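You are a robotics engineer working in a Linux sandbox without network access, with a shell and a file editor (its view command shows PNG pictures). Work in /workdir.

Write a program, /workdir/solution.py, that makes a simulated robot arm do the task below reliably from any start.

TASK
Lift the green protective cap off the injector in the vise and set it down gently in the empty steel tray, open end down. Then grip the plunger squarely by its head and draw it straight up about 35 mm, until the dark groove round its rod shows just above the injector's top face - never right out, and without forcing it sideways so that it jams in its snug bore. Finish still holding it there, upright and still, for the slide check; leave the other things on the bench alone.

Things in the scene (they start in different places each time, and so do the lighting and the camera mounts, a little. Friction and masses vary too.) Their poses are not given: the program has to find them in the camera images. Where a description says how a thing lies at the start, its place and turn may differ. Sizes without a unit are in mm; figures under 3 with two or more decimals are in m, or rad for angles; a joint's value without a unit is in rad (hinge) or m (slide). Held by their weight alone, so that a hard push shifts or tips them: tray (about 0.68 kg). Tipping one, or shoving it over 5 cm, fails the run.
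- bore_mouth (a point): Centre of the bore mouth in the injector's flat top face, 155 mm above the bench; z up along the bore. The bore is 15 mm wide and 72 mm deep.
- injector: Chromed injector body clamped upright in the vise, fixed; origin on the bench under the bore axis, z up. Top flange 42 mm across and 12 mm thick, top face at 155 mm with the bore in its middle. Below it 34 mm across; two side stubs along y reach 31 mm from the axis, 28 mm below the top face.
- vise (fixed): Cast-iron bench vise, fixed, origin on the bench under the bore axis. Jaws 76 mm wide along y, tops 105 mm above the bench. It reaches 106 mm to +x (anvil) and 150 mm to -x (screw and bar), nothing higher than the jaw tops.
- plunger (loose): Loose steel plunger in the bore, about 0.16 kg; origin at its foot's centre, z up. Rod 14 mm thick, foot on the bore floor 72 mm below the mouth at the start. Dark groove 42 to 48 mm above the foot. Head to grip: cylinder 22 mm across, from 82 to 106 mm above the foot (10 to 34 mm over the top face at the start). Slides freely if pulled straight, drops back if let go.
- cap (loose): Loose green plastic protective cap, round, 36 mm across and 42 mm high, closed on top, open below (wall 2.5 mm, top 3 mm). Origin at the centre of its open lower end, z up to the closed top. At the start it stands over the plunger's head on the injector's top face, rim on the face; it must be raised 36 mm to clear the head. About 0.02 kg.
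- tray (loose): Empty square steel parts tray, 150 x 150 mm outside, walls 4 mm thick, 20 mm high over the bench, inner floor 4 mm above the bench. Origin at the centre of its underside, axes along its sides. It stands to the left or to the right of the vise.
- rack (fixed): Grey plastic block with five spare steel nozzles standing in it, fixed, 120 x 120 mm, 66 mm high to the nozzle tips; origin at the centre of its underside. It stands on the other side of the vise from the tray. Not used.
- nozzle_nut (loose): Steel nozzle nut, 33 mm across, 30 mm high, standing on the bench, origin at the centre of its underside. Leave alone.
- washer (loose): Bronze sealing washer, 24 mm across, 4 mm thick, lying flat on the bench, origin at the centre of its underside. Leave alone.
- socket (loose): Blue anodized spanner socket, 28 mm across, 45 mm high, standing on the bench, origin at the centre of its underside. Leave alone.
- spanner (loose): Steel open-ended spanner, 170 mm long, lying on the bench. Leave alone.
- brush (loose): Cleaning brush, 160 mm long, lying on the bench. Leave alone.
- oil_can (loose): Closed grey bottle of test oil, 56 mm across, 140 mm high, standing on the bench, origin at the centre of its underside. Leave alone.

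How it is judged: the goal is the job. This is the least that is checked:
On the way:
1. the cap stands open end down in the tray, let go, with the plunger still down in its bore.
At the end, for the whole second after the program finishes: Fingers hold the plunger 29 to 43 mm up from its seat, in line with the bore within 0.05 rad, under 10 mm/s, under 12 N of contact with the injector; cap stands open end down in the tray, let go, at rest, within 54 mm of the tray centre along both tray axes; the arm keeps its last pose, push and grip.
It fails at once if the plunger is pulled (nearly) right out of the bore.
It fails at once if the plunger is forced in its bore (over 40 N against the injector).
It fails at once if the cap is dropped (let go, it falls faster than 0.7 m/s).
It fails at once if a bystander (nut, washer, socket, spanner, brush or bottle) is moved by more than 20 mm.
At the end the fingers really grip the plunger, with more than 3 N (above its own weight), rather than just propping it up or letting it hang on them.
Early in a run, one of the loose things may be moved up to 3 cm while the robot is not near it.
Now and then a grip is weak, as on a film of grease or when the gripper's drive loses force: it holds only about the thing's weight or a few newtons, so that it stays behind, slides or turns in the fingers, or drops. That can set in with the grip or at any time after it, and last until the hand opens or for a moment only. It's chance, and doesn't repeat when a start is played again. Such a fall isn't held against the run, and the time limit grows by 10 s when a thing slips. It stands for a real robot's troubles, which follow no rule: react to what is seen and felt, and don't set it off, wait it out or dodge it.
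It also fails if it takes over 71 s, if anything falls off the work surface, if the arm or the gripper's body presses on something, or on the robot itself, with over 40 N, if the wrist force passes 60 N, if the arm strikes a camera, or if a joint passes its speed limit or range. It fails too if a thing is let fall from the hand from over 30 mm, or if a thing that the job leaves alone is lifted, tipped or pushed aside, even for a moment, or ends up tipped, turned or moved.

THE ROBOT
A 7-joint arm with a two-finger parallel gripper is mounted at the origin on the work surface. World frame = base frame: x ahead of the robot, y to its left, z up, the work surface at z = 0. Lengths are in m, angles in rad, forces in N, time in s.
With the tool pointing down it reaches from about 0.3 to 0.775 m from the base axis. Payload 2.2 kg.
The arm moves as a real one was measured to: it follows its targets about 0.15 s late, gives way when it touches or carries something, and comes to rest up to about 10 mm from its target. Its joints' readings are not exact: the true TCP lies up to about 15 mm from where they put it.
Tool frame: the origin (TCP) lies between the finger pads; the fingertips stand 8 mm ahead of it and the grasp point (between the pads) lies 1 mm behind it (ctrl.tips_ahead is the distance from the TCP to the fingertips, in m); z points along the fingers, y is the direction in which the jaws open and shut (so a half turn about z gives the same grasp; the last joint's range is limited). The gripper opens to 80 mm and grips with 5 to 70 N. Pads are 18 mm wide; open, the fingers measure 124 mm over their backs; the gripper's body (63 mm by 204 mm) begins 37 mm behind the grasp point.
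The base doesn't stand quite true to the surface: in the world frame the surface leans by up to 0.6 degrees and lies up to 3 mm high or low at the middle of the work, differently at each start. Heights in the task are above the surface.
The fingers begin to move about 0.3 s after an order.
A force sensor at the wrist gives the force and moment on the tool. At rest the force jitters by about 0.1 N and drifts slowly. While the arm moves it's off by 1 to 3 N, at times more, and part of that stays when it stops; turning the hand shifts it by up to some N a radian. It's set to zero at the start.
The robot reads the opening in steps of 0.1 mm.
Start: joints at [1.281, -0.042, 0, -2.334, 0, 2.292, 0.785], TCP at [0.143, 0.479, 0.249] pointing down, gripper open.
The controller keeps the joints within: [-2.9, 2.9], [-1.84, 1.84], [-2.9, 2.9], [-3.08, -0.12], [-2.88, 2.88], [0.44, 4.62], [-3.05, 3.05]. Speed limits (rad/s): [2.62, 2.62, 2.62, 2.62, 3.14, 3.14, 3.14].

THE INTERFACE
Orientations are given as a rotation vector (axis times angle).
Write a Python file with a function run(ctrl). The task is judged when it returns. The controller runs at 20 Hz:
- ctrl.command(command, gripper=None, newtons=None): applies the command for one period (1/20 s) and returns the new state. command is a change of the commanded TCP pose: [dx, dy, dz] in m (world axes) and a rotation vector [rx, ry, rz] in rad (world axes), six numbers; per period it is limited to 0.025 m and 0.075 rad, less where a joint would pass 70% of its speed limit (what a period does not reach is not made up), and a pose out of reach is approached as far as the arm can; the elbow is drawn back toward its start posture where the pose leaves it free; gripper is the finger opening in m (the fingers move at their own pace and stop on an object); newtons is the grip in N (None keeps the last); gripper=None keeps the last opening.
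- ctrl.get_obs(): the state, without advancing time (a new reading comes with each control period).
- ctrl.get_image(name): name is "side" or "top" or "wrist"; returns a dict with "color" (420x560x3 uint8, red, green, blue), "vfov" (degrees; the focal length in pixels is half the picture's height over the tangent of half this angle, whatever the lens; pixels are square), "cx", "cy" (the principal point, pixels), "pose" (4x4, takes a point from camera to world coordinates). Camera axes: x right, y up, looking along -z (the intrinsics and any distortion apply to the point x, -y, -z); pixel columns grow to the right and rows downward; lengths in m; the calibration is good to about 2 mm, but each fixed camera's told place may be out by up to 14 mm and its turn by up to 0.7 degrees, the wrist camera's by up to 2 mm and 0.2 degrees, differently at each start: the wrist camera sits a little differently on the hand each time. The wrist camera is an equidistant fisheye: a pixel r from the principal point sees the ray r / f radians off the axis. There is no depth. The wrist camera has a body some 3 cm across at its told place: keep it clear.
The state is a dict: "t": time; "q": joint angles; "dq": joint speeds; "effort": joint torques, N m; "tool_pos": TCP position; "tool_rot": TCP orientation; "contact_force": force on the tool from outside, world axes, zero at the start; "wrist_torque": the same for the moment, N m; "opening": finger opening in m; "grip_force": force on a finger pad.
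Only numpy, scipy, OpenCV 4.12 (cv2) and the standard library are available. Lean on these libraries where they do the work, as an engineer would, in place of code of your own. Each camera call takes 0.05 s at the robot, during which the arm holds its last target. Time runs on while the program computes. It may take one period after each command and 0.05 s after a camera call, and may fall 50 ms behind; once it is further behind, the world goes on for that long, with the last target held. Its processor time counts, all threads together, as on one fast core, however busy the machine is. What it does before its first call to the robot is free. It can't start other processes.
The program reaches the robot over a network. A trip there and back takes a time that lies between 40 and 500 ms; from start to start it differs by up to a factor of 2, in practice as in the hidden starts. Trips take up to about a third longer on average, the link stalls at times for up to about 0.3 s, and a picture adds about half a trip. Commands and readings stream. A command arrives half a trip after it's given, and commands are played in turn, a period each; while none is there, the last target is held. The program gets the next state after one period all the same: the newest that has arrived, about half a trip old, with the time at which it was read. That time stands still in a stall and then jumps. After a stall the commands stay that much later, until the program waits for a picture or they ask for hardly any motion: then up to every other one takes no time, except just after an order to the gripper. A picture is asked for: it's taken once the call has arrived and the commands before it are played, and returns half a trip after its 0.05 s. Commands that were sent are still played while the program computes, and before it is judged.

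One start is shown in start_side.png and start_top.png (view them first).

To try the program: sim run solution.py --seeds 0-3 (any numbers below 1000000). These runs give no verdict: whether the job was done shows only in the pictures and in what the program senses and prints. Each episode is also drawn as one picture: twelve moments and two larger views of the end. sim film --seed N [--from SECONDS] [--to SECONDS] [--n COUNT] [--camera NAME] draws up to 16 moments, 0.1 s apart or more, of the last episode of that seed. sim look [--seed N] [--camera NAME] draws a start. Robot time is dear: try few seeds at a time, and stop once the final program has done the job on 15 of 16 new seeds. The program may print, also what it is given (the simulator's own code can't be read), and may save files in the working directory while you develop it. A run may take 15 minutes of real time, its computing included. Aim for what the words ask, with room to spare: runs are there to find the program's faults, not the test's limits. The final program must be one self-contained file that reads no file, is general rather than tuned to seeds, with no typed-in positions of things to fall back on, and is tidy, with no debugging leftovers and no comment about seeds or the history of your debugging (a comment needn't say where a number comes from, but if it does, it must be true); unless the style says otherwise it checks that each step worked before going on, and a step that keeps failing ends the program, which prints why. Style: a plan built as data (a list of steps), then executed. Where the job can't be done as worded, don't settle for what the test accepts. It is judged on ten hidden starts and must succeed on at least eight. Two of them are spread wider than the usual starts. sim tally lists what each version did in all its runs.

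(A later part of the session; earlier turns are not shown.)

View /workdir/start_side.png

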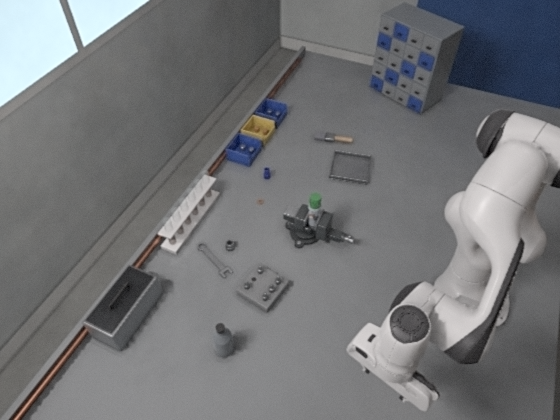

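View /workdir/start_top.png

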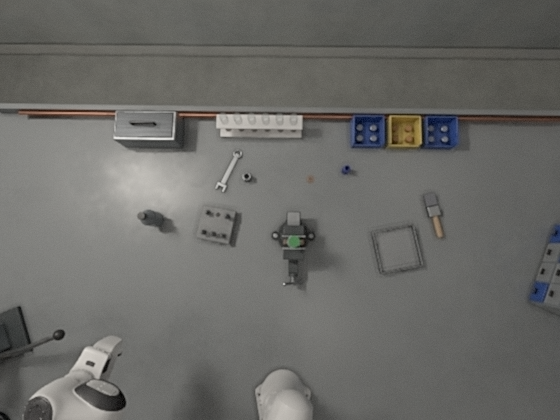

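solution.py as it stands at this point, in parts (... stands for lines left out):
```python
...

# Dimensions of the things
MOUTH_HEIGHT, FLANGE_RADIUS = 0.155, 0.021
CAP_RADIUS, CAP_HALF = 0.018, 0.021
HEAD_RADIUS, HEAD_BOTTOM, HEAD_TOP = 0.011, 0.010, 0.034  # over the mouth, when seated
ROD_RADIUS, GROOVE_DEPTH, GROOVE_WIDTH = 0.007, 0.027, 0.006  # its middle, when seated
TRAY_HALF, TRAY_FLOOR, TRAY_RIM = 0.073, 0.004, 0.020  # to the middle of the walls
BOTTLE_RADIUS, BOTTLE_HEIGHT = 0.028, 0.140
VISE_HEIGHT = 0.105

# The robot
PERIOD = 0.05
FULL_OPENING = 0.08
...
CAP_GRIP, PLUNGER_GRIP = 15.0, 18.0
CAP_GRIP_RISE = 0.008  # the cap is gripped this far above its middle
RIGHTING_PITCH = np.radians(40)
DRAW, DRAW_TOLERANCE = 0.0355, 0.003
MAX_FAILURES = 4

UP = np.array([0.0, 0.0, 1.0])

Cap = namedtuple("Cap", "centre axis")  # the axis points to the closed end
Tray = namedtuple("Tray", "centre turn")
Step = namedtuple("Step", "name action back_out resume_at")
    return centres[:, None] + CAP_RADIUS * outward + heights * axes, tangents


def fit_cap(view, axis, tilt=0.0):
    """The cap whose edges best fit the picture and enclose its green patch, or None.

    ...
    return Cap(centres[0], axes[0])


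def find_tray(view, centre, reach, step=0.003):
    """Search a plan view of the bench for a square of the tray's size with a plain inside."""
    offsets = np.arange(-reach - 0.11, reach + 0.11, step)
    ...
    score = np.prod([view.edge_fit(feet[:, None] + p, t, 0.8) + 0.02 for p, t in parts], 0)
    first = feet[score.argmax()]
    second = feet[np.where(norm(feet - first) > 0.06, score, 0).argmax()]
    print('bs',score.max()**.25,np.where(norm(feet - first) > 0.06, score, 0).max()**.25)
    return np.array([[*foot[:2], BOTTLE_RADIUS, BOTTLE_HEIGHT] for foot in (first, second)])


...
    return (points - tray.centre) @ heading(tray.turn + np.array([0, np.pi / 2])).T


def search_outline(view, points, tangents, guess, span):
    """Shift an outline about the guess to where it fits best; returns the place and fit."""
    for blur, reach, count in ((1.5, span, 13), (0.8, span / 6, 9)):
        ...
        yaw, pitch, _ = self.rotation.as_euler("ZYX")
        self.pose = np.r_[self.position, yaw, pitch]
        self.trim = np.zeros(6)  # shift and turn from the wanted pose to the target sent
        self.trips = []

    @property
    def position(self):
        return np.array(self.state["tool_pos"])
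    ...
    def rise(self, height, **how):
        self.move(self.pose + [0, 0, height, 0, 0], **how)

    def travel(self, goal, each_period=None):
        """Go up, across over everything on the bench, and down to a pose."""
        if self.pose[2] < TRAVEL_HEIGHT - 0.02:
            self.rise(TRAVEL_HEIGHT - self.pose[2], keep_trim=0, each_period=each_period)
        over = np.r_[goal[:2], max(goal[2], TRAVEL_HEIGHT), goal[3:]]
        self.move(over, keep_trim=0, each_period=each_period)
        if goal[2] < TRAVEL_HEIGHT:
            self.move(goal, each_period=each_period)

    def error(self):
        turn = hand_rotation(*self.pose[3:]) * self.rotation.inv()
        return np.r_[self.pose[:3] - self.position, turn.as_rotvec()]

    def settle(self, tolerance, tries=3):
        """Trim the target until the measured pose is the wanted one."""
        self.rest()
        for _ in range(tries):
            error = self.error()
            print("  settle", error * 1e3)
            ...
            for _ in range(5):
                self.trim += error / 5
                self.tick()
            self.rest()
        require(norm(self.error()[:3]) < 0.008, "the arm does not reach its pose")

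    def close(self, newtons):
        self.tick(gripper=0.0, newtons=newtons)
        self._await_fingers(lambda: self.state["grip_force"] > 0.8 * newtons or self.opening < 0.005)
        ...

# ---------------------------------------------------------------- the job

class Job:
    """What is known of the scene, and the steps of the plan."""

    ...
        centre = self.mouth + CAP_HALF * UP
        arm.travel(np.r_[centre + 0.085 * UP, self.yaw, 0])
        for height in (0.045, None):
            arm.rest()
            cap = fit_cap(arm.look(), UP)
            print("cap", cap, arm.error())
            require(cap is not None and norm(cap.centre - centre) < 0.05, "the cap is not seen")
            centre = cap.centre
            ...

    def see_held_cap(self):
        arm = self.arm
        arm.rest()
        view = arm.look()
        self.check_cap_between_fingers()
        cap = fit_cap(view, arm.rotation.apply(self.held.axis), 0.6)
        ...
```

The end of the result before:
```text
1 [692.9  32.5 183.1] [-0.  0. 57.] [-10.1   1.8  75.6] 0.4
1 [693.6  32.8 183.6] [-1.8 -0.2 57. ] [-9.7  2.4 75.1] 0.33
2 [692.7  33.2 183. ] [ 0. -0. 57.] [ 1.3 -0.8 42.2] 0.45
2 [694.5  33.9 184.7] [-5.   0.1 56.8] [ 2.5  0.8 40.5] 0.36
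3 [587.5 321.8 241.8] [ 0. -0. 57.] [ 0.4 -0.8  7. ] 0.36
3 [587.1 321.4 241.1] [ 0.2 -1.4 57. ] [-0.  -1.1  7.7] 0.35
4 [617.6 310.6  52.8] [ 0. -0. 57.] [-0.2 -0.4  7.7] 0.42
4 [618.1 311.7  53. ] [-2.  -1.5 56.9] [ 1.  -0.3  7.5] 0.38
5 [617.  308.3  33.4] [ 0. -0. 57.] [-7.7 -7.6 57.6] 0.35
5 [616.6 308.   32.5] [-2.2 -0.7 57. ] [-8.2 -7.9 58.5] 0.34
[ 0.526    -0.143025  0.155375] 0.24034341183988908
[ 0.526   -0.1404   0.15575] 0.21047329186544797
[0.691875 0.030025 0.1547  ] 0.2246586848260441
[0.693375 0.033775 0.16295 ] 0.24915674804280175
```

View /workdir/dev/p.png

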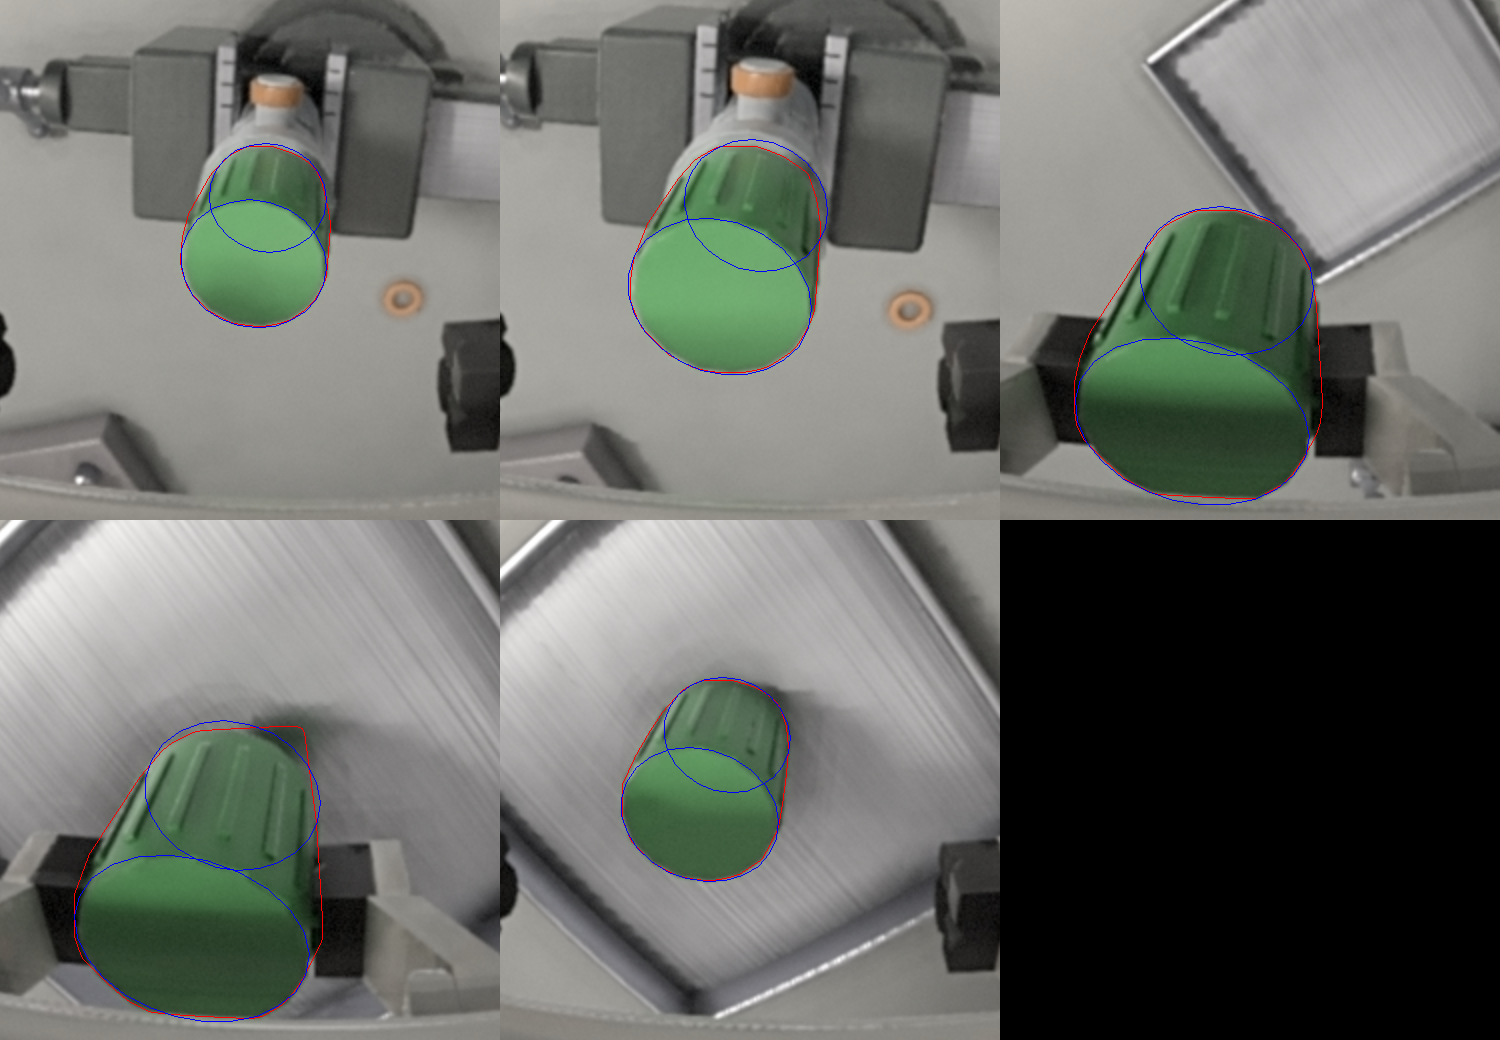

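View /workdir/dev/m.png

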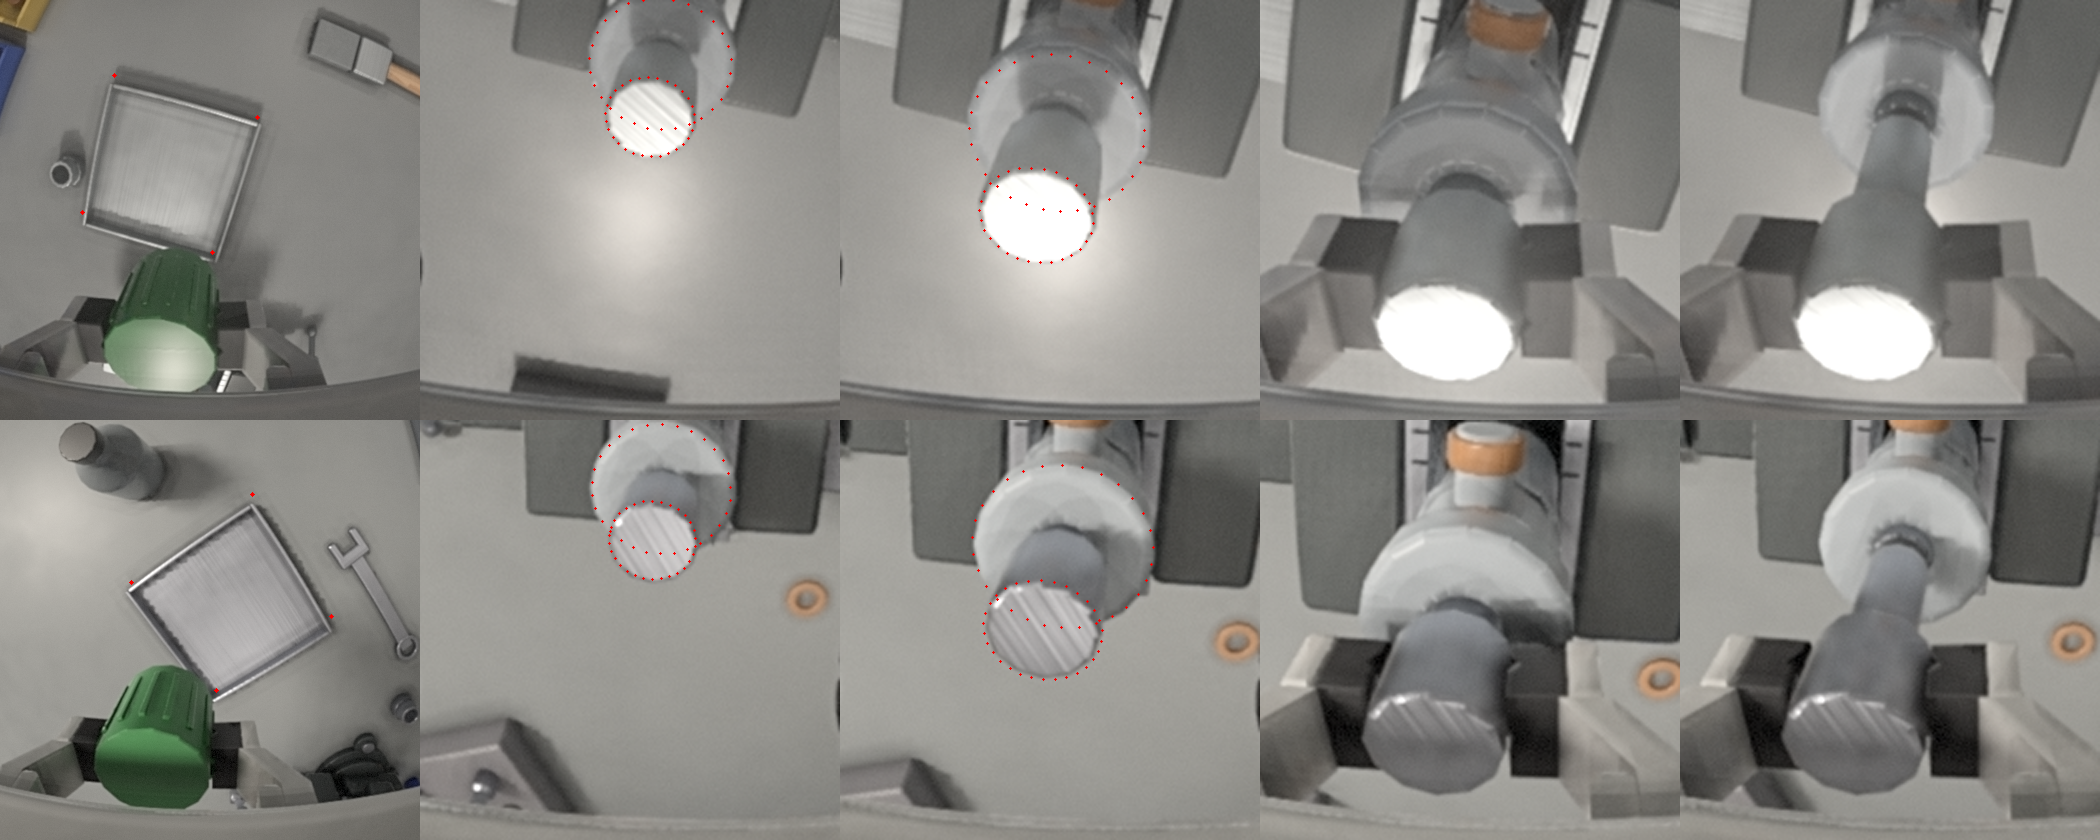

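```bash
cd /workdir && python3 - <<'E'
s=open('solution.py').read()
def sub(a,b,new):
    global s
    i=s.index(a); j=s.index(b,i) if b else len(s); s=s[:i]+new+s[j:]
sub("ROD_RADIUS","TRAY_HALF","")
sub("DRAW, DRAW_TOL","UP = ","DRAW, DRAW_TOLERANCE = 0.0355, 0.0025\nMAX_FAILURES = 4  # of any one step\n\n")
s=s.replace("    print('bs',score.max()**.25,np.where(norm(feet - first) > 0.06, score, 0).max()**.25)\n","")
sub("def fit_cap","def find_tray",'''def glimpse_cap(view):
    """Roughly where the cap is, from the size of its green patch, or None."""
    outline = green_outline(view)
    if outline is None:
        return None
    distance = 1.2 * CAP_RADIUS * view.focal / np.sqrt(cv2.contourArea(outline) / np.pi)
    return view.origin + distance * view.ray(middle_of(outline))


def fit_cap(views, guess, reach, tilt):
    """The misfit and pose of the cap that best follows the edges and encloses the green.

    It is sought within reach of the guess (three times that along the line of sight) and
    within the tilt of its axis. Glare can wash the green out, so a lack of it counts little.
    """
    outlines = [green_outline(view) for view in views]
    require(all(outline is not None for outline in outlines), "the cap is not seen")
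    ways = ring(16)[:, :2].T
    sight, basis = frame_about(unit(guess.centre - views[-1].origin)), frame_about(guess.axis)

    def caps_of(x):
        x = np.atleast_2d(x.T)
        return (guess.centre + x[:, :3] @ sight,
                Rotation.from_rotvec(x[:, 3:] @ basis[:2]).apply(guess.axis))

    def misfit(x, blur):
        total = 0
        for view, outline in zip(views, outlines):
            points, tangents = cap_edges(view.origin, *caps_of(x))
            radius = view.focal * CAP_RADIUS / norm(guess.centre - view.origin)
            spill = ((outline @ ways).max(0) - (view.project(points) @ ways).max(1)) / radius
            total += np.maximum(spill, -0.15 * spill).mean(1) - view.edge_fit(points, tangents, blur)
        return total / len(views)

    best, span = np.zeros(5), np.array([reach, reach, 3 * reach, tilt, tilt]) + 1e-6
    for blur, rounds in ((2.0, 30), (1.0, 15)):
        found = differential_evolution(misfit, np.c_[best - span, best + span], args=(blur,),
                                       x0=best, popsize=12, maxiter=rounds, tol=0,
                                       recombination=0.9, rng=0, polish=False,
                                       vectorized=True, updating="deferred")
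        best, span = found.x, np.minimum(span, [0.002, 0.002, 0.006, 0.12, 0.12])
    centres, axes = caps_of(best)
    return found.fun, Cap(centres[0], axes[0])


def refit_cap(views, expected, reach, other_axes):
    """The cap about as expected, unless a pose round one of the other axes fits clearly better."""
    misfit, cap = fit_cap(views, expected, reach, 0.0)
    rough = glimpse_cap(views[-1])
    others = [fit_cap(views, Cap(rough, axis), 0.012, 0.55) for axis in other_axes]
    print("   refit", round(misfit, 3), cap.centre, [(round(m, 3), c.centre, c.axis) for m, c in others])
    return min([(misfit - 0.035, cap)] + others, key=lambda found: found[0])[1]


def orient_cap(view, cap):
    """The cap with its axis to the closed end: the open end shows the wall's inner edge."""
    end = cap.axis * np.sign(cap.axis @ (view.origin - cap.centre))
    circle = ring(40) @ frame_about(end)
    shifts = grid(*[np.linspace(-0.001, 0.001, 5)] * 2) @ frame_about(end)[:2]
    inner = cap.centre + CAP_HALF * end + shifts[:, None] + (CAP_RADIUS - CAP_WALL) * circle
    hollow = view.edge_fit(inner, np.cross(end, circle), 0.6).max()
    print("   hollow", hollow)
    return Cap(cap.centre, -end if hollow > 0.2 else end)


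''')
s=s.replace("CAP_RADIUS, CAP_HALF = 0.018, 0.021","CAP_RADIUS, CAP_HALF, CAP_WALL = 0.018, 0.021, 0.0025")
sub("def search_outline","# ------",'''def plunger_edges(eye, mouth):
    """Points (from the mouth) and tangents on the flange's rim and the seated head's outline."""
    near = unit((eye - mouth) * [1, 1, 0])
    circle = ring(40)
    unhidden = circle[circle @ near > -0.45]
    lean = min(HEAD_RADIUS / norm((eye - mouth)[:2]), 1)
    flank = np.cross(UP, near) * np.sqrt(1 - lean ** 2)
    heights = np.linspace(HEAD_BOTTOM, HEAD_TOP, 10)[1:-1, None] * UP
    points = np.vstack([circle * (HEAD_RADIUS - BEVEL) + HEAD_TOP * UP,
                        unhidden * (FLANGE_RADIUS - BEVEL),
                        *(heights + HEAD_RADIUS * (lean * near + s * flank) for s in (1, -1))])
    return points, np.vstack([np.cross(UP, circle), np.cross(UP, unhidden), np.tile(UP, (16, 1))])


def find_mouth(views, guess):
    """The bore mouth near the guess, and how well the seated plunger's edges fit there."""
    edges = [plunger_edges(view.origin, guess) for view in views]
    for blur, reach, count in ((1.5, 0.009, 13), (0.8, 0.002, 9)):
        shifts = np.linspace(-reach, reach, count)
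        places = guess + grid(shifts, shifts, 1.4 * shifts)
        fit = np.mean([view.edge_fit(places[:, None] + points, tangents, blur)
                       for view, (points, tangents) in zip(views, edges)], 0)
        guess = places[fit.argmax()]
    return guess, fit.max()


def head_slip(before, after, head_top):
    """How far the head, at head_top in the first wrist picture, has slid in the fingers."""
    rim = before.project(head_top + 1.1 * HEAD_RADIUS * ring(24)).astype(np.int32)
    x, y, width, height = cv2.boundingRect(rim)
    mask = cv2.fillConvexPoly(np.zeros((height, width), np.uint8), rim - [x, y], 1)
    first, second = (cv2.GaussianBlur(view.shade, (0, 0), 1) - cv2.GaussianBlur(view.shade, (0, 0), 4)
                     for view in (before, after))
    up, aside = 45, 10
    match = cv2.matchTemplate(second[y - up:y + height + aside, x - aside:x + width + aside],
                              first[y:y + height, x:x + width], cv2.TM_CCOEFF_NORMED, mask=mask)
    _, likeness, _, corner = cv2.minMaxLoc(match)
    pixels_per_metre = norm(before.project(head_top - 0.001 * UP) - before.project(head_top)) / 0.001
    print("   match", likeness, corner, pixels_per_metre)
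    return norm(np.subtract(corner, (aside, up))) / pixels_per_metre if likeness > 0.4 else np.inf


''')
s=s.replace("VISE_HEIGHT = 0.105\n","VISE_HEIGHT = 0.105\nBEVEL = 0.0005  # round rims look this much smaller\n")
s=s.replace('''    def close(self''','''    def feel_down(self, lowest, each_period=None):
        """Sink slowly until what is held rests on something, or to the lowest height."""
        self.rest()
        free = self.wrench[2]
        while self.position[2] > lowest and self.pose[2] > lowest - 0.015:
            self.pose = self.pose - [0, 0, 0.014 * PERIOD, 0, 0]
            self.tick()
            if each_period:
                each_period()
            if self.wrench[2] - free > 2.0:
                print("   touch", self.position[2] - lowest)
                self.rise(0.002)
                return

    def close(self''')
s=s.replace("        self.trips = []\n","        self.trips = []\n        self.home = self.pose\n")
sub("class Job:",None,'''def backed_off(pose, distance):
    """The pose moved back along the fingers."""
    return pose - np.r_[hand_rotation(*pose[3:]).apply(distance * UP), 0, 0]


def with_yaws(yaws, pitch, place_of):
    """One pose for each yaw; place_of gives the positions from the headings."""
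    yaws = np.asarray(yaws, float)
    places = np.broadcast_to(place_of(heading(yaws)), (len(yaws), 3))
    return np.c_[places, yaws, np.broadcast_to(pitch, len(yaws))]


class Job:
    """What is known of the scene, and the steps of the plan."""

    def __init__(self, ctrl):
        self.arm = Arm(ctrl)
        self.mouth = self.tray = self.vise = self.bottles = None
        self.yaw = None  # of the hand at the injector
        self.cap = self.held = None  # the cap in the world and in the tool frame
        self.cap_disturbed = False
        self.fixed_camera_shift = np.zeros(3)
        self.unloaded = self.seated_height = self.seated_view = None

    # Choosing poses

    def floor_height(self):
        return self.mouth[2] - MOUTH_HEIGHT + TRAY_FLOOR

    def roomiest(self, poses, opening, extra_cost=0.0):
        """Of the poses, the one that best keeps clear of things, and its gap to solid ones."""
        edge = np.linspace(-1, 1, 15)
        outline = TRAY_HALF * np.vstack([grid(edge, [-1, 1]), grid([-1, 1], edge)])
        walls = self.tray.centre + outline @ heading(self.tray.turn + np.array([0, np.pi / 2]))
        walls = np.c_[walls[:, :2], np.tile([0.002, TRAY_RIM], (len(walls), 1))]
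        bench = [0, 0, 0, self.floor_height() - TRAY_FLOOR]
        groups = [self.vise, walls, self.bottles[:1], self.bottles[1:]]
        gaps = clearances(poses, [group + bench for group in groups], opening)
        twist = np.abs(last_joint(poses, poses[:, 3])) + np.abs(poses[:, 4])
        cost = (np.exp(-gaps / [0.02, 0.008, 0.02, 0.02]) @ [1, 0.5, 1, 0.3] + 100 * (twist > 2.6)
                + 0.015 * np.abs(poses[:, 3] - self.arm.pose[3]) + extra_cost)
        print("   pose", poses[cost.argmin()], gaps[cost.argmin()])
        return poses[cost.argmin()], gaps[cost.argmin(), :2].min()

    def set_down_pose(self, held):
        """The pose that rests the held cap near the tray's middle, as upright as the hand can."""
        pitch = np.clip(np.arctan2(-held.axis[0], -held.axis[2]), -RIGHTING_PITCH, RIGHTING_PITCH)
        pitch = pitch if abs(pitch) > 0.1 else 0.0
        hang, axis = hand_rotation(0, pitch).apply([held.centre, held.axis])
        height = self.floor_height() + CAP_HALF * abs(axis[2]) + CAP_RADIUS * norm(axis[:2])
        choices = grid(*[[-0.015, 0, 0.015]] * 2, YAWS)
        centres = np.c_[self.tray.centre[:2] + choices[:, :2], np.full(len(choices), height)]
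        yaws = choices[:, 2]
        poses = np.c_[centres - Rotation.from_euler("z", yaws).apply(hang), yaws, 0 * yaws + pitch]
        # The hand leans best away from the base, where the wrist is far from straight.
        inward = -np.sin(pitch) * heading(yaws) @ unit(self.tray.centre)
        return self.roomiest(poses, 0.06, 3 * norm(choices[:, :2]) + 0.3 * inward)[0]

    def grip_pose(self, cap):
        """A pose with the jaws across the cap, leaning so that it can then be stood upright."""
        lean = angle_between(cap.axis, UP)
        place = cap.centre + CAP_GRIP_RISE * unit(np.r_[cap.axis[:2], abs(cap.axis[2])] + 0.3 * UP)
        if lean < 0.3:
            leans = grid(YAWS, [0.0])
        elif lean > np.pi - 0.3:
            leans = grid(YAWS, [-RIGHTING_PITCH, RIGHTING_PITCH])
        else:
            turns = np.arange(-2, 3)
            leans = np.c_[np.arctan2(cap.axis[1], cap.axis[0]) + np.pi * turns,
                          min(lean, RIGHTING_PITCH) * (-1.0) ** turns]
        inward = -np.sin(leans[:, 1]) * (heading(leans[:, 0]) @ unit(place))
        pose, gap = self.roomiest(np.c_[np.tile(place, (len(leans), 1)), leans], 0.056, 0.3 * inward)
        require(gap > -0.004 or place[2] > self.floor_height() + VISE_HEIGHT,
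                "the cap lies where the hand has no room")
        return pose

    # The cap

    def survey(self):
        top = self.arm.look("top")
        outline = green_outline(top)
        require(outline is not None, "the cap is not seen")
        place = top.at_height(middle_of(outline), MOUTH_HEIGHT + 1.6 * CAP_HALF)
        self.mouth = np.r_[place[:2], MOUTH_HEIGHT]
        self.tray = find_tray(top, np.r_[place[:2], 0.7 * TRAY_RIM], 0.6, step=0.004)
        require(self.tray is not None, "the tray is not seen")
        self.vise = find_vise(top, self.mouth)
        self.bottles = find_bottles(top, self.tray, self.vise)
        yaw = self.set_down_pose(Cap(CAP_GRIP_RISE * UP, -UP))[3]
        self.yaw = yaw + last_joint(self.mouth, yaw) - np.clip(last_joint(self.mouth, yaw), -2.6, 2.6)

    def hover(self, place, height, back=0.0):
        """A pose over a place at the injector; set back, the camera looks more steeply on it."""
        return np.r_[place + height * UP - back * heading(np.array(self.yaw)), self.yaw, 0]

    def locate_cap(self):
        if self.cap_disturbed:
            self.locate_stray_cap()
            return
        arm = self.arm
        expected = self.mouth + CAP_HALF * UP
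        arm.travel(self.hover(expected, 0.085, back=0.03))
        arm.rest()
        views = [arm.look()]
        rough = glimpse_cap(views[0])
        require(rough is not None, "the cap is not seen from the hand")
        _, cap = fit_cap(views, Cap(rough, UP), 0.012, 0.0)
        require(norm(cap.centre - expected) < 0.06, "the cap is not where the top camera saw it")
        arm.move(self.hover(cap.centre, 0.048), speed=0.1)
        arm.settle(0.003, tries=1)
        views.append(arm.look())
        misfit, self.cap = fit_cap(views, cap, 0.004, 0.0)
        print("   cap", cap.centre, self.cap.centre, misfit)
        require(misfit < -0.08, "the green thing on the injector does not look like the cap")
        shift = self.fixed_camera_shift = self.cap.centre - expected
        self.mouth = self.mouth + shift
        self.tray = Tray(self.tray.centre + shift, self.tray.turn)
        self.vise[:, :2] += shift[:2]
        self.bottles[:, :2] += shift[:2]

    def spot_cap(self):
        """Roughly where a stray cap is, from any camera; if none sees it the arm stands aside."""
        arm = self.arm
        for cameras in (("wrist", "top", "side"), ("top", "side")):
            arm.rest()
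            for camera in cameras:
                view = arm.look(camera)
                outline = green_outline(view)
                if outline is None:
                    continue
                if camera == "wrist" and norm(glimpse_cap(view)[:2] - self.mouth[:2]) < 0.04:
                    return self.mouth + CAP_HALF * UP
                place = view.at_height(middle_of(outline), self.floor_height() + CAP_RADIUS)
                return place if camera == "wrist" else place + self.fixed_camera_shift * [1, 1, 0]
            arm.travel(arm.home)
        raise StepFailed("the cap is nowhere to be seen")

    def locate_stray_cap(self):
        """Find the cap after a slip, however it has come to rest."""
        arm = self.arm
        place = self.spot_cap()
        require(0.3 < norm(place[:2]) < 0.78, "the cap is out of reach")
        height = max(place[2] + 0.085, TRAVEL_HEIGHT)
        arm.travel(np.r_[place[:2] - 0.02 * heading(arm.pose[3])[:2], height, arm.pose[3], 0])
        arm.rest()
        view = arm.look()
        rough = glimpse_cap(view)
        require(rough is not None, "the cap is not seen from the hand")
        cap = refit_cap([view], Cap(rough, UP), 0.015, [UP, *ring(6)[:3]])
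        # From closer by, and from the side of one end if it lies down
        lying = abs(cap.axis[2]) < 0.7
        yaws = np.arctan2(cap.axis[1], cap.axis[0]) + np.pi * np.arange(-2, 3) if lying else YAWS
        heights, yaws = grid([0.055, 0.09, 0.13, 0.19], yaws).T
        places = cap.centre + heights[:, None] * UP + 0.035 * lying * heading(yaws)
        pose, _ = self.roomiest(np.c_[places, yaws, 0 * yaws], FULL_OPENING, 2 * heights)
        arm.travel(pose)
        arm.rest()
        views = [view, arm.look()]
        misfit, cap = fit_cap(views, cap, 0.008, 0.3)
        print("   stray", cap, misfit)
        require(misfit < -0.08, "the cap is still moving or partly hidden")
        self.cap = orient_cap(views[-1], cap)

    def grip_cap(self):
        arm = self.arm
        if self.cap_disturbed:
            pose = self.grip_pose(self.cap)
            arm.tick(gripper=0.056)
            arm.travel(backed_off(pose, 0.05))
            arm.settle(0.003, tries=1)
        else:
            pose = self.hover(self.cap.centre, CAP_GRIP_RISE)
        self.cap_disturbed = True
        arm.approach(pose, 0.0025)
        arm.close(CAP_GRIP)
        self.feel_cap()
        to_tool = arm.rotation.inv()
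        centre = to_tool.apply(self.cap.centre - arm.position) * [1, 0, 1]
        self.held = Cap(centre, unit(to_tool.apply(self.cap.axis) * [1, 0, 1]))

    def feel_cap(self):
        require(abs(self.arm.opening - 2 * CAP_RADIUS) < 0.005, "the cap is not between the fingers")

    def look_at_held_cap(self):
        """Take a wrist picture and note whether the cap has slid or turned in the fingers."""
        arm = self.arm
        arm.rest()
        view = arm.look()
        self.feel_cap()
        centre, axis = arm.rotation.apply([self.held.centre, self.held.axis])
        cap = refit_cap([view], Cap(arm.position + centre, axis), 0.004, [axis])
        centre, axis = arm.rotation.inv().apply([cap.centre - arm.position, cap.axis]) * [1, 0, 1]
        print("   held", self.held, centre, axis)
        if norm(centre - self.held.centre) > 0.005 or angle_between(axis, self.held.axis) > 0.2:
            self.held = Cap(centre, unit(axis))
        return view

    def lift_cap(self):
        self.arm.rise(0.06, speed=0.09, keep_trim=-0.7, each_period=self.feel_cap)
        self.feel_cap()

    def carry_cap(self):
        arm = self.arm
        arm.travel(np.r_[self.tray.centre[:2], TRAVEL_HEIGHT, arm.pose[3], 0], self.feel_cap)
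        tray = find_tray(self.look_at_held_cap(), self.tray.centre, 0.065)
        print("   tray", self.tray, tray)
        require(tray is not None, "the tray is not seen from the hand")
        self.tray = tray

    def set_cap_down(self):
        arm = self.arm
        goal = self.set_down_pose(self.held)
        arm.travel(goal + [0, 0, 0.022, 0, 0], self.feel_cap)
        held = self.held
        self.look_at_held_cap()
        require(self.held is held, "the cap has shifted in the fingers")
        arm.feel_down(goal[2] - 0.015)
        arm.open(0.058)
        arm.move(backed_off(arm.pose, 0.06), keep_trim=0)
        arm.tick(gripper=FULL_OPENING)

    def check_cap(self):
        arm = self.arm
        if arm.pose[4]:
            centre = backed_off(arm.pose, -0.06)
            arm.move(np.r_[centre[:2], centre[2] + 0.08, centre[3], 0])
        arm.rest()
        view = arm.look()
        rough = glimpse_cap(view)
        require(rough is not None, "the cap is not in the tray")
        cap = orient_cap(view, refit_cap([view], Cap(rough, UP), 0.012, ring(6)[:3]))
        print("   placed", cap, in_tray(self.tray, cap.centre), cap.centre[2] - self.floor_height())
        require(cap.axis[2] > 0.95, "the cap does not stand open end down")
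        require(np.abs(in_tray(self.tray, cap.centre)).max() < 0.045, "the cap is off the tray's middle")

    def cap_in_fingers(self):
        return abs(self.arm.opening - 2 * CAP_RADIUS) < 0.005 and self.arm.state["grip_force"] > 0

    def back_off_cap(self):
        """Raise the hand; if it still holds the cap, go on with carrying that."""
        arm = self.arm
        arm.rest()
        if self.cap_in_fingers():
            return "carry the cap to the tray"
        arm.open()
        arm.move(backed_off(arm.pose, 0.04), keep_trim=0)
        arm.travel(np.r_[arm.pose[:2], TRAVEL_HEIGHT + 0.02, arm.pose[3], 0])
        return None

    # The plunger

    def locate_plunger(self):
        arm = self.arm
        arm.travel(self.hover(self.mouth, 0.09, back=0.035))
        arm.rest()
        views = [arm.look()]
        rough, _ = find_mouth(views, self.mouth)
        arm.move(self.hover(rough, 0.06), speed=0.1)
        arm.settle(0.002, tries=1)
        views.append(arm.look())
        mouth, fit = find_mouth(views, rough)
        print("   mouth", self.mouth, rough, mouth, fit)
        require(fit > 0.13, "the plunger is not seen seated in its bore")
        self.mouth = mouth

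    def grip_plunger(self):
        arm = self.arm
        arm.approach(self.hover(self.mouth, (HEAD_BOTTOM + HEAD_TOP) / 2), 0.0012)
        self.unloaded = arm.wrench
        arm.close(PLUNGER_GRIP)
        self.seated_view = arm.look()
        self.seated_height = arm.position[2]
        print("   gripped", arm.error(), arm.wrench - self.unloaded, arm.opening)
        self.feel_head()

    def head_in_fingers(self):
        return abs(self.arm.opening - 2 * HEAD_RADIUS) < 0.003

    def feel_head(self):
        require(self.head_in_fingers(), "the head is not between the fingers")
        require(self.arm.state["grip_force"] > PLUNGER_GRIP / 2, "the grip has gone weak")

    def side_load(self):
        """The bore's sideways push, from the wrist's moment, which reads truer than its force."""
        moment = (self.arm.wrench - self.unloaded)[3:]
        return np.array([-moment[1], moment[0]]) / (WRIST_TO_TCP + self.arm.position[2] - self.mouth[2])

    def yield_to_bore(self):
        self.arm.trim[:2] += 0.0012 * PERIOD * self.side_load()

    def watch_draw(self):
        self.yield_to_bore()
        self.feel_head()
        require(norm((self.arm.wrench - self.unloaded)[:3]) < 15, "the plunger binds in its bore")

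    def draw_plunger(self):
        arm = self.arm
        arm.rise(DRAW, speed=0.028, keep_trim=-0.7, each_period=self.watch_draw)
        for _ in range(5):
            arm.rest(self.watch_draw)
            short = self.seated_height + DRAW - arm.position[2]
            print("   draw", short, arm.wrench - self.unloaded, arm.error())
            if abs(short) > 0.0012:
                arm.rise(np.clip(short, -0.008, 0.008), speed=0.02, each_period=self.watch_draw)
            elif norm(self.side_load()) < 1.5:
                return

    def check_plunger(self):
        arm = self.arm
        slip = head_slip(self.seated_view, arm.look(), self.mouth + HEAD_TOP * UP)
        drawn, side = arm.position[2] - self.seated_height, norm(self.side_load())
        self.feel_head()
        require(slip < 0.001, "the plunger has slid in the fingers")
        require(abs(drawn - DRAW) < DRAW_TOLERANCE, "the plunger is not at its height")
        require(side < 4, "the plunger presses sideways on its bore")
        print(f"plunger held {1000 * drawn:.1f} mm up, side load {side:.1f} N")

    def back_off_plunger(self):
        """Put the plunger back on its seat if it is held, let go and raise the hand."""
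        arm = self.arm
        if self.head_in_fingers():
            arm.feel_down(self.seated_height, self.yield_to_bore)
        arm.open()
        return None


PLAN = [
    Step("survey the bench", Job.survey, None, "survey the bench"),
    Step("locate the cap", Job.locate_cap, None, "locate the cap"),
    Step("grip the cap", Job.grip_cap, Job.back_off_cap, "locate the cap"),
    Step("lift the cap", Job.lift_cap, Job.back_off_cap, "locate the cap"),
    Step("carry the cap to the tray", Job.carry_cap, Job.back_off_cap, "locate the cap"),
    Step("set the cap down", Job.set_cap_down, Job.back_off_cap, "locate the cap"),
    Step("check the cap", Job.check_cap, Job.back_off_cap, "locate the cap"),
    Step("locate the plunger", Job.locate_plunger, None, "locate the plunger"),
    Step("grip the plunger", Job.grip_plunger, Job.back_off_plunger, "locate the plunger"),
    Step("draw the plunger", Job.draw_plunger, Job.back_off_plunger, "locate the plunger"),
    Step("check the plunger", Job.check_plunger, Job.back_off_plunger, "locate the plunger"),
]


def run(ctrl):
    job, names, failures = Job(ctrl), [step.name for step in PLAN], Counter()
    index = 0
    while index < len(PLAN):
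        step = PLAN[index]
        print(f"{job.arm.state['t']:5.1f} s  {step.name}")
        try:
            step.action(job)
            index += 1
        except StepFailed as reason:
            failures[step.name] += 1
            if failures[step.name] >= MAX_FAILURES:
                print(f"Giving up: cannot {step.name}: {reason}")
                return
            print(f"         failed: {reason}")
            index = names.index(step.back_out and step.back_out(job) or step.resume_at)
    print("Done")
''')
sub("def with_yaws","class Job","")
s=s.replace("UP = np.array([0.0, 0.0, 1.0])\n","UP = np.array([0.0, 0.0, 1.0])\nYAWS = np.radians(np.arange(-150, 240, 15))\n")
sub("    def wait(","    def move(",'''    def wait(self, seconds, each_period=None):
        end = self.state["t"] + seconds
        while self.state["t"] < end:
            self.tick()
            if each_period:
                each_period()

    def rest(self, each_period=None):
        """Wait until the orders given have been played and the hand has stopped."""
        self.wait(0.25 + np.median(self.trips), each_period)
        for _ in range(20):
            if norm(np.subtract(self.recent[-1]["tool_pos"], self.recent[-3]["tool_pos"])) < 0.0004:
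                return
            self.wait(PERIOD / 2, each_period)

''')
sub("    def travel(","    def error(",'''    def travel(self, goal, each_period=None):
        """Go up, across over everything on the bench, and down to a pose."""
        over = np.r_[goal[:2], max(goal[2], TRAVEL_HEIGHT), goal[3:]]
        if self.pose[2] < TRAVEL_HEIGHT - 0.02:
            self.rise(TRAVEL_HEIGHT - self.pose[2], keep_trim=0, each_period=each_period)
        self.move(over, keep_trim=0, each_period=each_period)
        if goal[2] < TRAVEL_HEIGHT:
            self.move(goal, each_period=each_period)

''')
s=s.replace('''    def feel_down(''','''    def approach(self, goal, tolerance):
        """Move the open hand slowly round something, stopping if it runs into anything."""
        free = self.wrench[:3]

        def unhindered():
            require(norm(self.wrench[:3] - free) < 8, "the open hand has run into something")

        self.move(goal, speed=0.07, each_period=unhindered)
        self.settle(tolerance, each_period=unhindered)

    def feel_down(''')
s=s.replace("def settle(self, tolerance, tries=3):","def settle(self, tolerance, tries=3, each_period=None):")
s=s.replace('''one."""
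        self.rest()''','''one."""
        self.rest(each_period)''').replace('''            self.rest()
        require''','''            self.rest(each_period)
        require''').replace("[:3]) < 0.008, \"the arm","[:3]) < 0.01, \"the arm")
s=s.replace('''        self.rest()
        free = self.wrench[2]''','''        free = self.wrench[2]''').replace('''        if self.head_in_fingers():
            arm.feel''','''        arm.rest()
        if self.head_in_fingers():
            arm.feel''')
open('solution.py','w').write(s)
E
cat solution.py dev/rec.py > dev/r.py; sim run dev/r.py --seeds 11-13 | grep -v settle
```

```text
seed 11: ran (35.28 s, 1.27 s of it while the program computed)
  peaks (forces smoothed over 0.04 s; joint_speed as a share of its limit): {'wrist_N': 7.96, 'joint_speed': 0.23}
  printed:
      0.0 s  survey the bench
       pose [0.4443 0.2083 0.033  0.7854 0.    ] [0.0577 0.029  0.1107 0.0257]
      0.1 s  locate the cap
       cap [ 0.5647 -0.0518  0.1811] [ 0.5635 -0.0536  0.1773] -0.2300754850527652
      6.2 s  grip the cap
      8.7 s  lift the cap
      9.7 s  carry the cap to the tray
       refit -0.227 [0.4606 0.2005 0.2393] [(np.float64(-0.266), array([0.4593, 0.1998, 0.2381]), array([-0.0412,  0.004 ,  0.9991]))]
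       held Cap(centre=array([-0.0021, -0.    ,  0.0087]), axis=array([ 0.0033, -0.    , -1.    ])) [-0.0025  0.      0.0087] [-0.0361 -0.     -0.9981]
       tray Tray(centre=array([0.4584, 0.2001, 0.0153]), turn=np.float64(0.20943951023931956)) Tray(centre=array([0.4623, 0.2281, 0.0153]), turn=np.float64(0.2617993877991494))
     11.8 s  set the cap down
       pose [0.4638 0.2296 0.035  0.7854 0.    ] [0.0871 0.0273 0.1308 0.0486]
       refit -0.238 [0.4611 0.2275 0.0495] [(np.float64(-0.27), array([0.4599, 0.2271, 0.048 ]), array([-0.0447,  0.0124,  0.9989]))]
       held Cap(centre=array([-0.0021, -0.    ,  0.0087]), axis=array([ 0.0033, -0.    , -1.    ])) [-0.0009  0.      0.0068] [ 0.0033  0.     -1.    ]
       touch 0.012672899849124175
     18.9 s  check the cap
       refit -0.28 [0.4596 0.2242 0.0224] [(np.float64(-0.162), array([0.4534, 0.2213, 0.0139]), array([0.8119, 0.5667, 0.1401])), (np.float64(-0.167), array([0.4542, 0.2205, 0.0142]), array([0.8439, 0.518 , 0.1398])), (np.float64(-0.082), array([0.4565, 0.2222, 0.0173]), array([-0.8761,  0.467 ,  0.1195]))]
       hollow 0.15628030175255764
       placed Cap(centre=array([0.4596, 0.2242, 0.0224]), axis=array([0., 0., 1.])) [-0.0037 -0.003 ] 0.017110064652854227
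     19.9 s  locate the plunger
       mouth [ 0.5635 -0.0536  0.1563] [ 0.5615 -0.0531  0.1507] [ 0.5625 -0.0536  0.1549] 0.23205276434051775
     25.7 s  grip the plunger
       gripped [-0.0008 -0.0014  0.0014 -0.0079  0.0012  0.0039] [-0.8372  0.2143 -0.0036 -0.0048  0.1139  0.0047] 0.021526999999999998
     30.4 s  draw the plunger
       draw 0.00688249037997532 [-0.4386 -0.2603 -1.6893 -0.0413  0.1145  0.0065] [-0.001  -0.0017  0.0083 -0.0045 -0.0006 -0.004 ]
       draw -0.0005680205530656235 [-0.1443 -0.1666 -1.7301 -0.0323  0.0634  0.0026] [-0.0009 -0.0016  0.0077 -0.005   0.0004 -0.0039]
     33.7 s  check the plunger
       match 0.9734439849853516 (10, 45) 2261.7427021878752
    plunger held 36.1 mm up, side load 0.3 N
    Done
    tag 21915
seed 12: ran (34.45 s, 1.33 s of it while the program computed)
  peaks (forces smoothed over 0.04 s; joint_speed as a share of its limit): {'wrist_N': 6.46, 'joint_speed': 0.22}
  printed:
      0.0 s  survey the bench
       pose [ 0.4816 -0.1584  0.033   0.7854  0.    ] [0.2244 0.0327 0.148  0.048 ]
      0.1 s  locate the cap
       cap [0.6143 0.1497 0.1873] [0.6141 0.1495 0.1864] -0.2206930628780971
      5.0 s  grip the cap
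      8.3 s  lift the cap
      9.3 s  carry the cap to the tray
       refit -0.251 [ 0.4889 -0.1688  0.2364] [(np.float64(-0.277), array([ 0.4886, -0.1693,  0.2361]), array([-0.0162, -0.0119,  0.9998]))]
       held Cap(centre=array([-0.0003, -0.    ,  0.0083]), axis=array([-0.0004, -0.    , -1.    ])) [-0.0018  0.      0.0103] [-0.0004 -0.     -1.    ]
       tray Tray(centre=array([ 0.4872, -0.1703,  0.0244]), turn=np.float64(1.5184364492350666)) Tray(centre=array([ 0.4822, -0.1711,  0.0244]), turn=np.float64(1.5184364492350666))
     11.4 s  set the cap down
       pose [ 0.4824 -0.1708  0.0437  0.7854  0.    ] [0.2265 0.0327 0.1506 0.0437]
       refit -0.226 [ 0.4783 -0.1701  0.0558] [(np.float64(-0.266), array([ 0.4779, -0.1707,  0.0555]), array([-0.0298,  0.0118,  0.9995]))]
       held Cap(centre=array([-0.0003, -0.    ,  0.0083]), axis=array([-0.0004, -0.    , -1.    ])) [-0.0022  0.      0.0103] [-0.0274 -0.     -0.9989]
       touch 0.01374819730829379
     17.9 s  check the cap
       refit -0.235 [ 0.4774 -0.1698  0.032 ] [(np.float64(-0.125), array([ 0.4723, -0.1731,  0.0243]), array([0.9486, 0.2878, 0.1315])), (np.float64(-0.132), array([ 0.476 , -0.17  ,  0.0361]), array([0.6705, 0.5492, 0.4988])), (np.float64(-0.052), array([ 0.4775, -0.1661,  0.0423]), array([-0.7668,  0.635 ,  0.0931]))]
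       hollow 0.08905403341068804
       placed Cap(centre=array([ 0.4774, -0.1698,  0.032 ]), axis=array([ 0., -0.,  1.])) [0.001  0.0048] 0.01765922640128038
     18.7 s  locate the plunger
       mouth [0.6141 0.1495 0.1654] [0.6141 0.147  0.1626] [0.6141 0.1485 0.1647] 0.17565247781037047
     24.5 s  grip the plunger
       gripped [ 0.0001 -0.0013  0.0008  0.0042  0.0021  0.002 ] [-0.9574  0.7809 -0.0052  0.1455  0.1777 -0.0002] 0.021526999999999998
     29.6 s  draw the plunger
       draw 0.008745718496027455 [-0.644  -0.1547 -1.9045  0.0197  0.2208  0.0004] [-0.0004 -0.0015  0.0096  0.007  -0.0015  0.0012]
       draw 0.0001504401818995249 [-0.2305 -0.0125 -1.9656 -0.      0.1053 -0.007 ] [-0.0002 -0.0014  0.009   0.0077  0.0008  0.0011]
     32.9 s  check the plunger
       match 0.9921032786369324 (10, 45) 2255.582095002274
    plunger held 35.3 mm up, side load 0.4 N
    Done
    tag 16679
seed 13: ran (37.89 s, 1.26 s of it while the program computed)
  peaks (forces smoothed over 0.04 s; joint_speed as a share of its limit): {'wrist_N': 8.69, 'joint_speed': 0.22}
  printed:
      0.0 s  survey the bench
       pose [ 0.5279 -0.3309  0.033   1.0472  0.    ] [0.2881 0.0264 0.0537 0.1135]
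      0.2 s  locate the cap
       cap [0.6125 0.0648 0.182 ] [0.6131 0.0653 0.1839] -0.2287554871452712
      6.2 s  grip the cap
      8.9 s  lift the cap
      9.9 s  carry the cap to the tray
       refit -0.266 [ 0.5217 -0.3593  0.2405] [(np.float64(-0.278), array([ 0.5215, -0.3595,  0.2401]), array([-0.0289,  0.0095,  0.9995]))]
       held Cap(centre=array([-0.0009, -0.    ,  0.008 ]), axis=array([-0.0045, -0.    , -1.    ])) [-0.0005  0.      0.0082] [-0.0045  0.     -1.    ]
       tray Tray(centre=array([ 0.5207, -0.3604,  0.0219]), turn=np.float64(1.5184364492350666)) Tray(centre=array([ 0.5203, -0.3885,  0.0219]), turn=np.float64(1.5184364492350666))
     12.7 s  set the cap down
       pose [ 0.5207 -0.3727  0.041   1.0472  0.    ] [0.3136 0.0268 0.0283 0.1302]
       refit -0.249 [ 0.5196 -0.3689  0.0557] [(np.float64(-0.263), array([ 0.5191, -0.3693,  0.0549]), array([-0.0169, -0.0022,  0.9999]))]
       held Cap(centre=array([-0.0009, -0.    ,  0.008 ]), axis=array([-0.0045, -0.    , -1.    ])) [0.0003 0.     0.0076] [-0.0045 -0.     -1.    ]
       touch 0.014433936950187666
     19.7 s  check the cap
       refit -0.24 [ 0.5202 -0.3694  0.0317] [(np.float64(-0.126), array([ 0.5212, -0.3707,  0.0346]), array([ 0.9607,  0.1273, -0.2468])), (np.float64(-0.126), array([ 0.5191, -0.371 ,  0.0382]), array([0.5025, 0.608 , 0.6147])), (np.float64(-0.062), array([ 0.5152, -0.3701,  0.0302]), array([-0.0346,  0.9824, -0.1835]))]
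       hollow 0.08057329255975547
       placed Cap(centre=array([ 0.5202, -0.3694,  0.0317]), axis=array([0., 0., 1.])) [0.019 0.001] 0.019798290603024928
     20.6 s  locate the plunger
       mouth [0.6131 0.0653 0.1629] [0.6136 0.0653 0.1615] [0.6136 0.0653 0.1615] 0.21763935566030218
     27.5 s  grip the plunger
       gripped [ 0.0012 -0.0017  0.0012  0.001  -0.0004  0.0061] [-0.0474  0.874  -1.0703  0.058  -0.0266 -0.0004] 0.021526999999999998
     32.7 s  draw the plunger
       draw 0.008396032810565612 [-1.0882  0.4407 -2.1146  0.0356  0.2496 -0.0025] [ 0.0003 -0.002   0.0096  0.0041 -0.0033  0.0042]
       draw -0.00032706851051350627 [-0.1828  0.1091 -2.0717  0.0025  0.0618  0.0022] [ 0.0006 -0.0019  0.0088  0.0048  0.0002  0.0042]
     36.2 s  check the plunger
       match 0.9889691472053528 (10, 45) 2267.4527076827844
    plunger held 35.8 mm up, side load 0.2 N
    Done
    tag 61075
seed 11 drawn, picture: /workdir/pics/film_9_11.png
seed 12 drawn, picture: /workdir/pics/film_9_12.png
seed 13 drawn, picture: /workdir/pics/film_9_13.png
3 run
```

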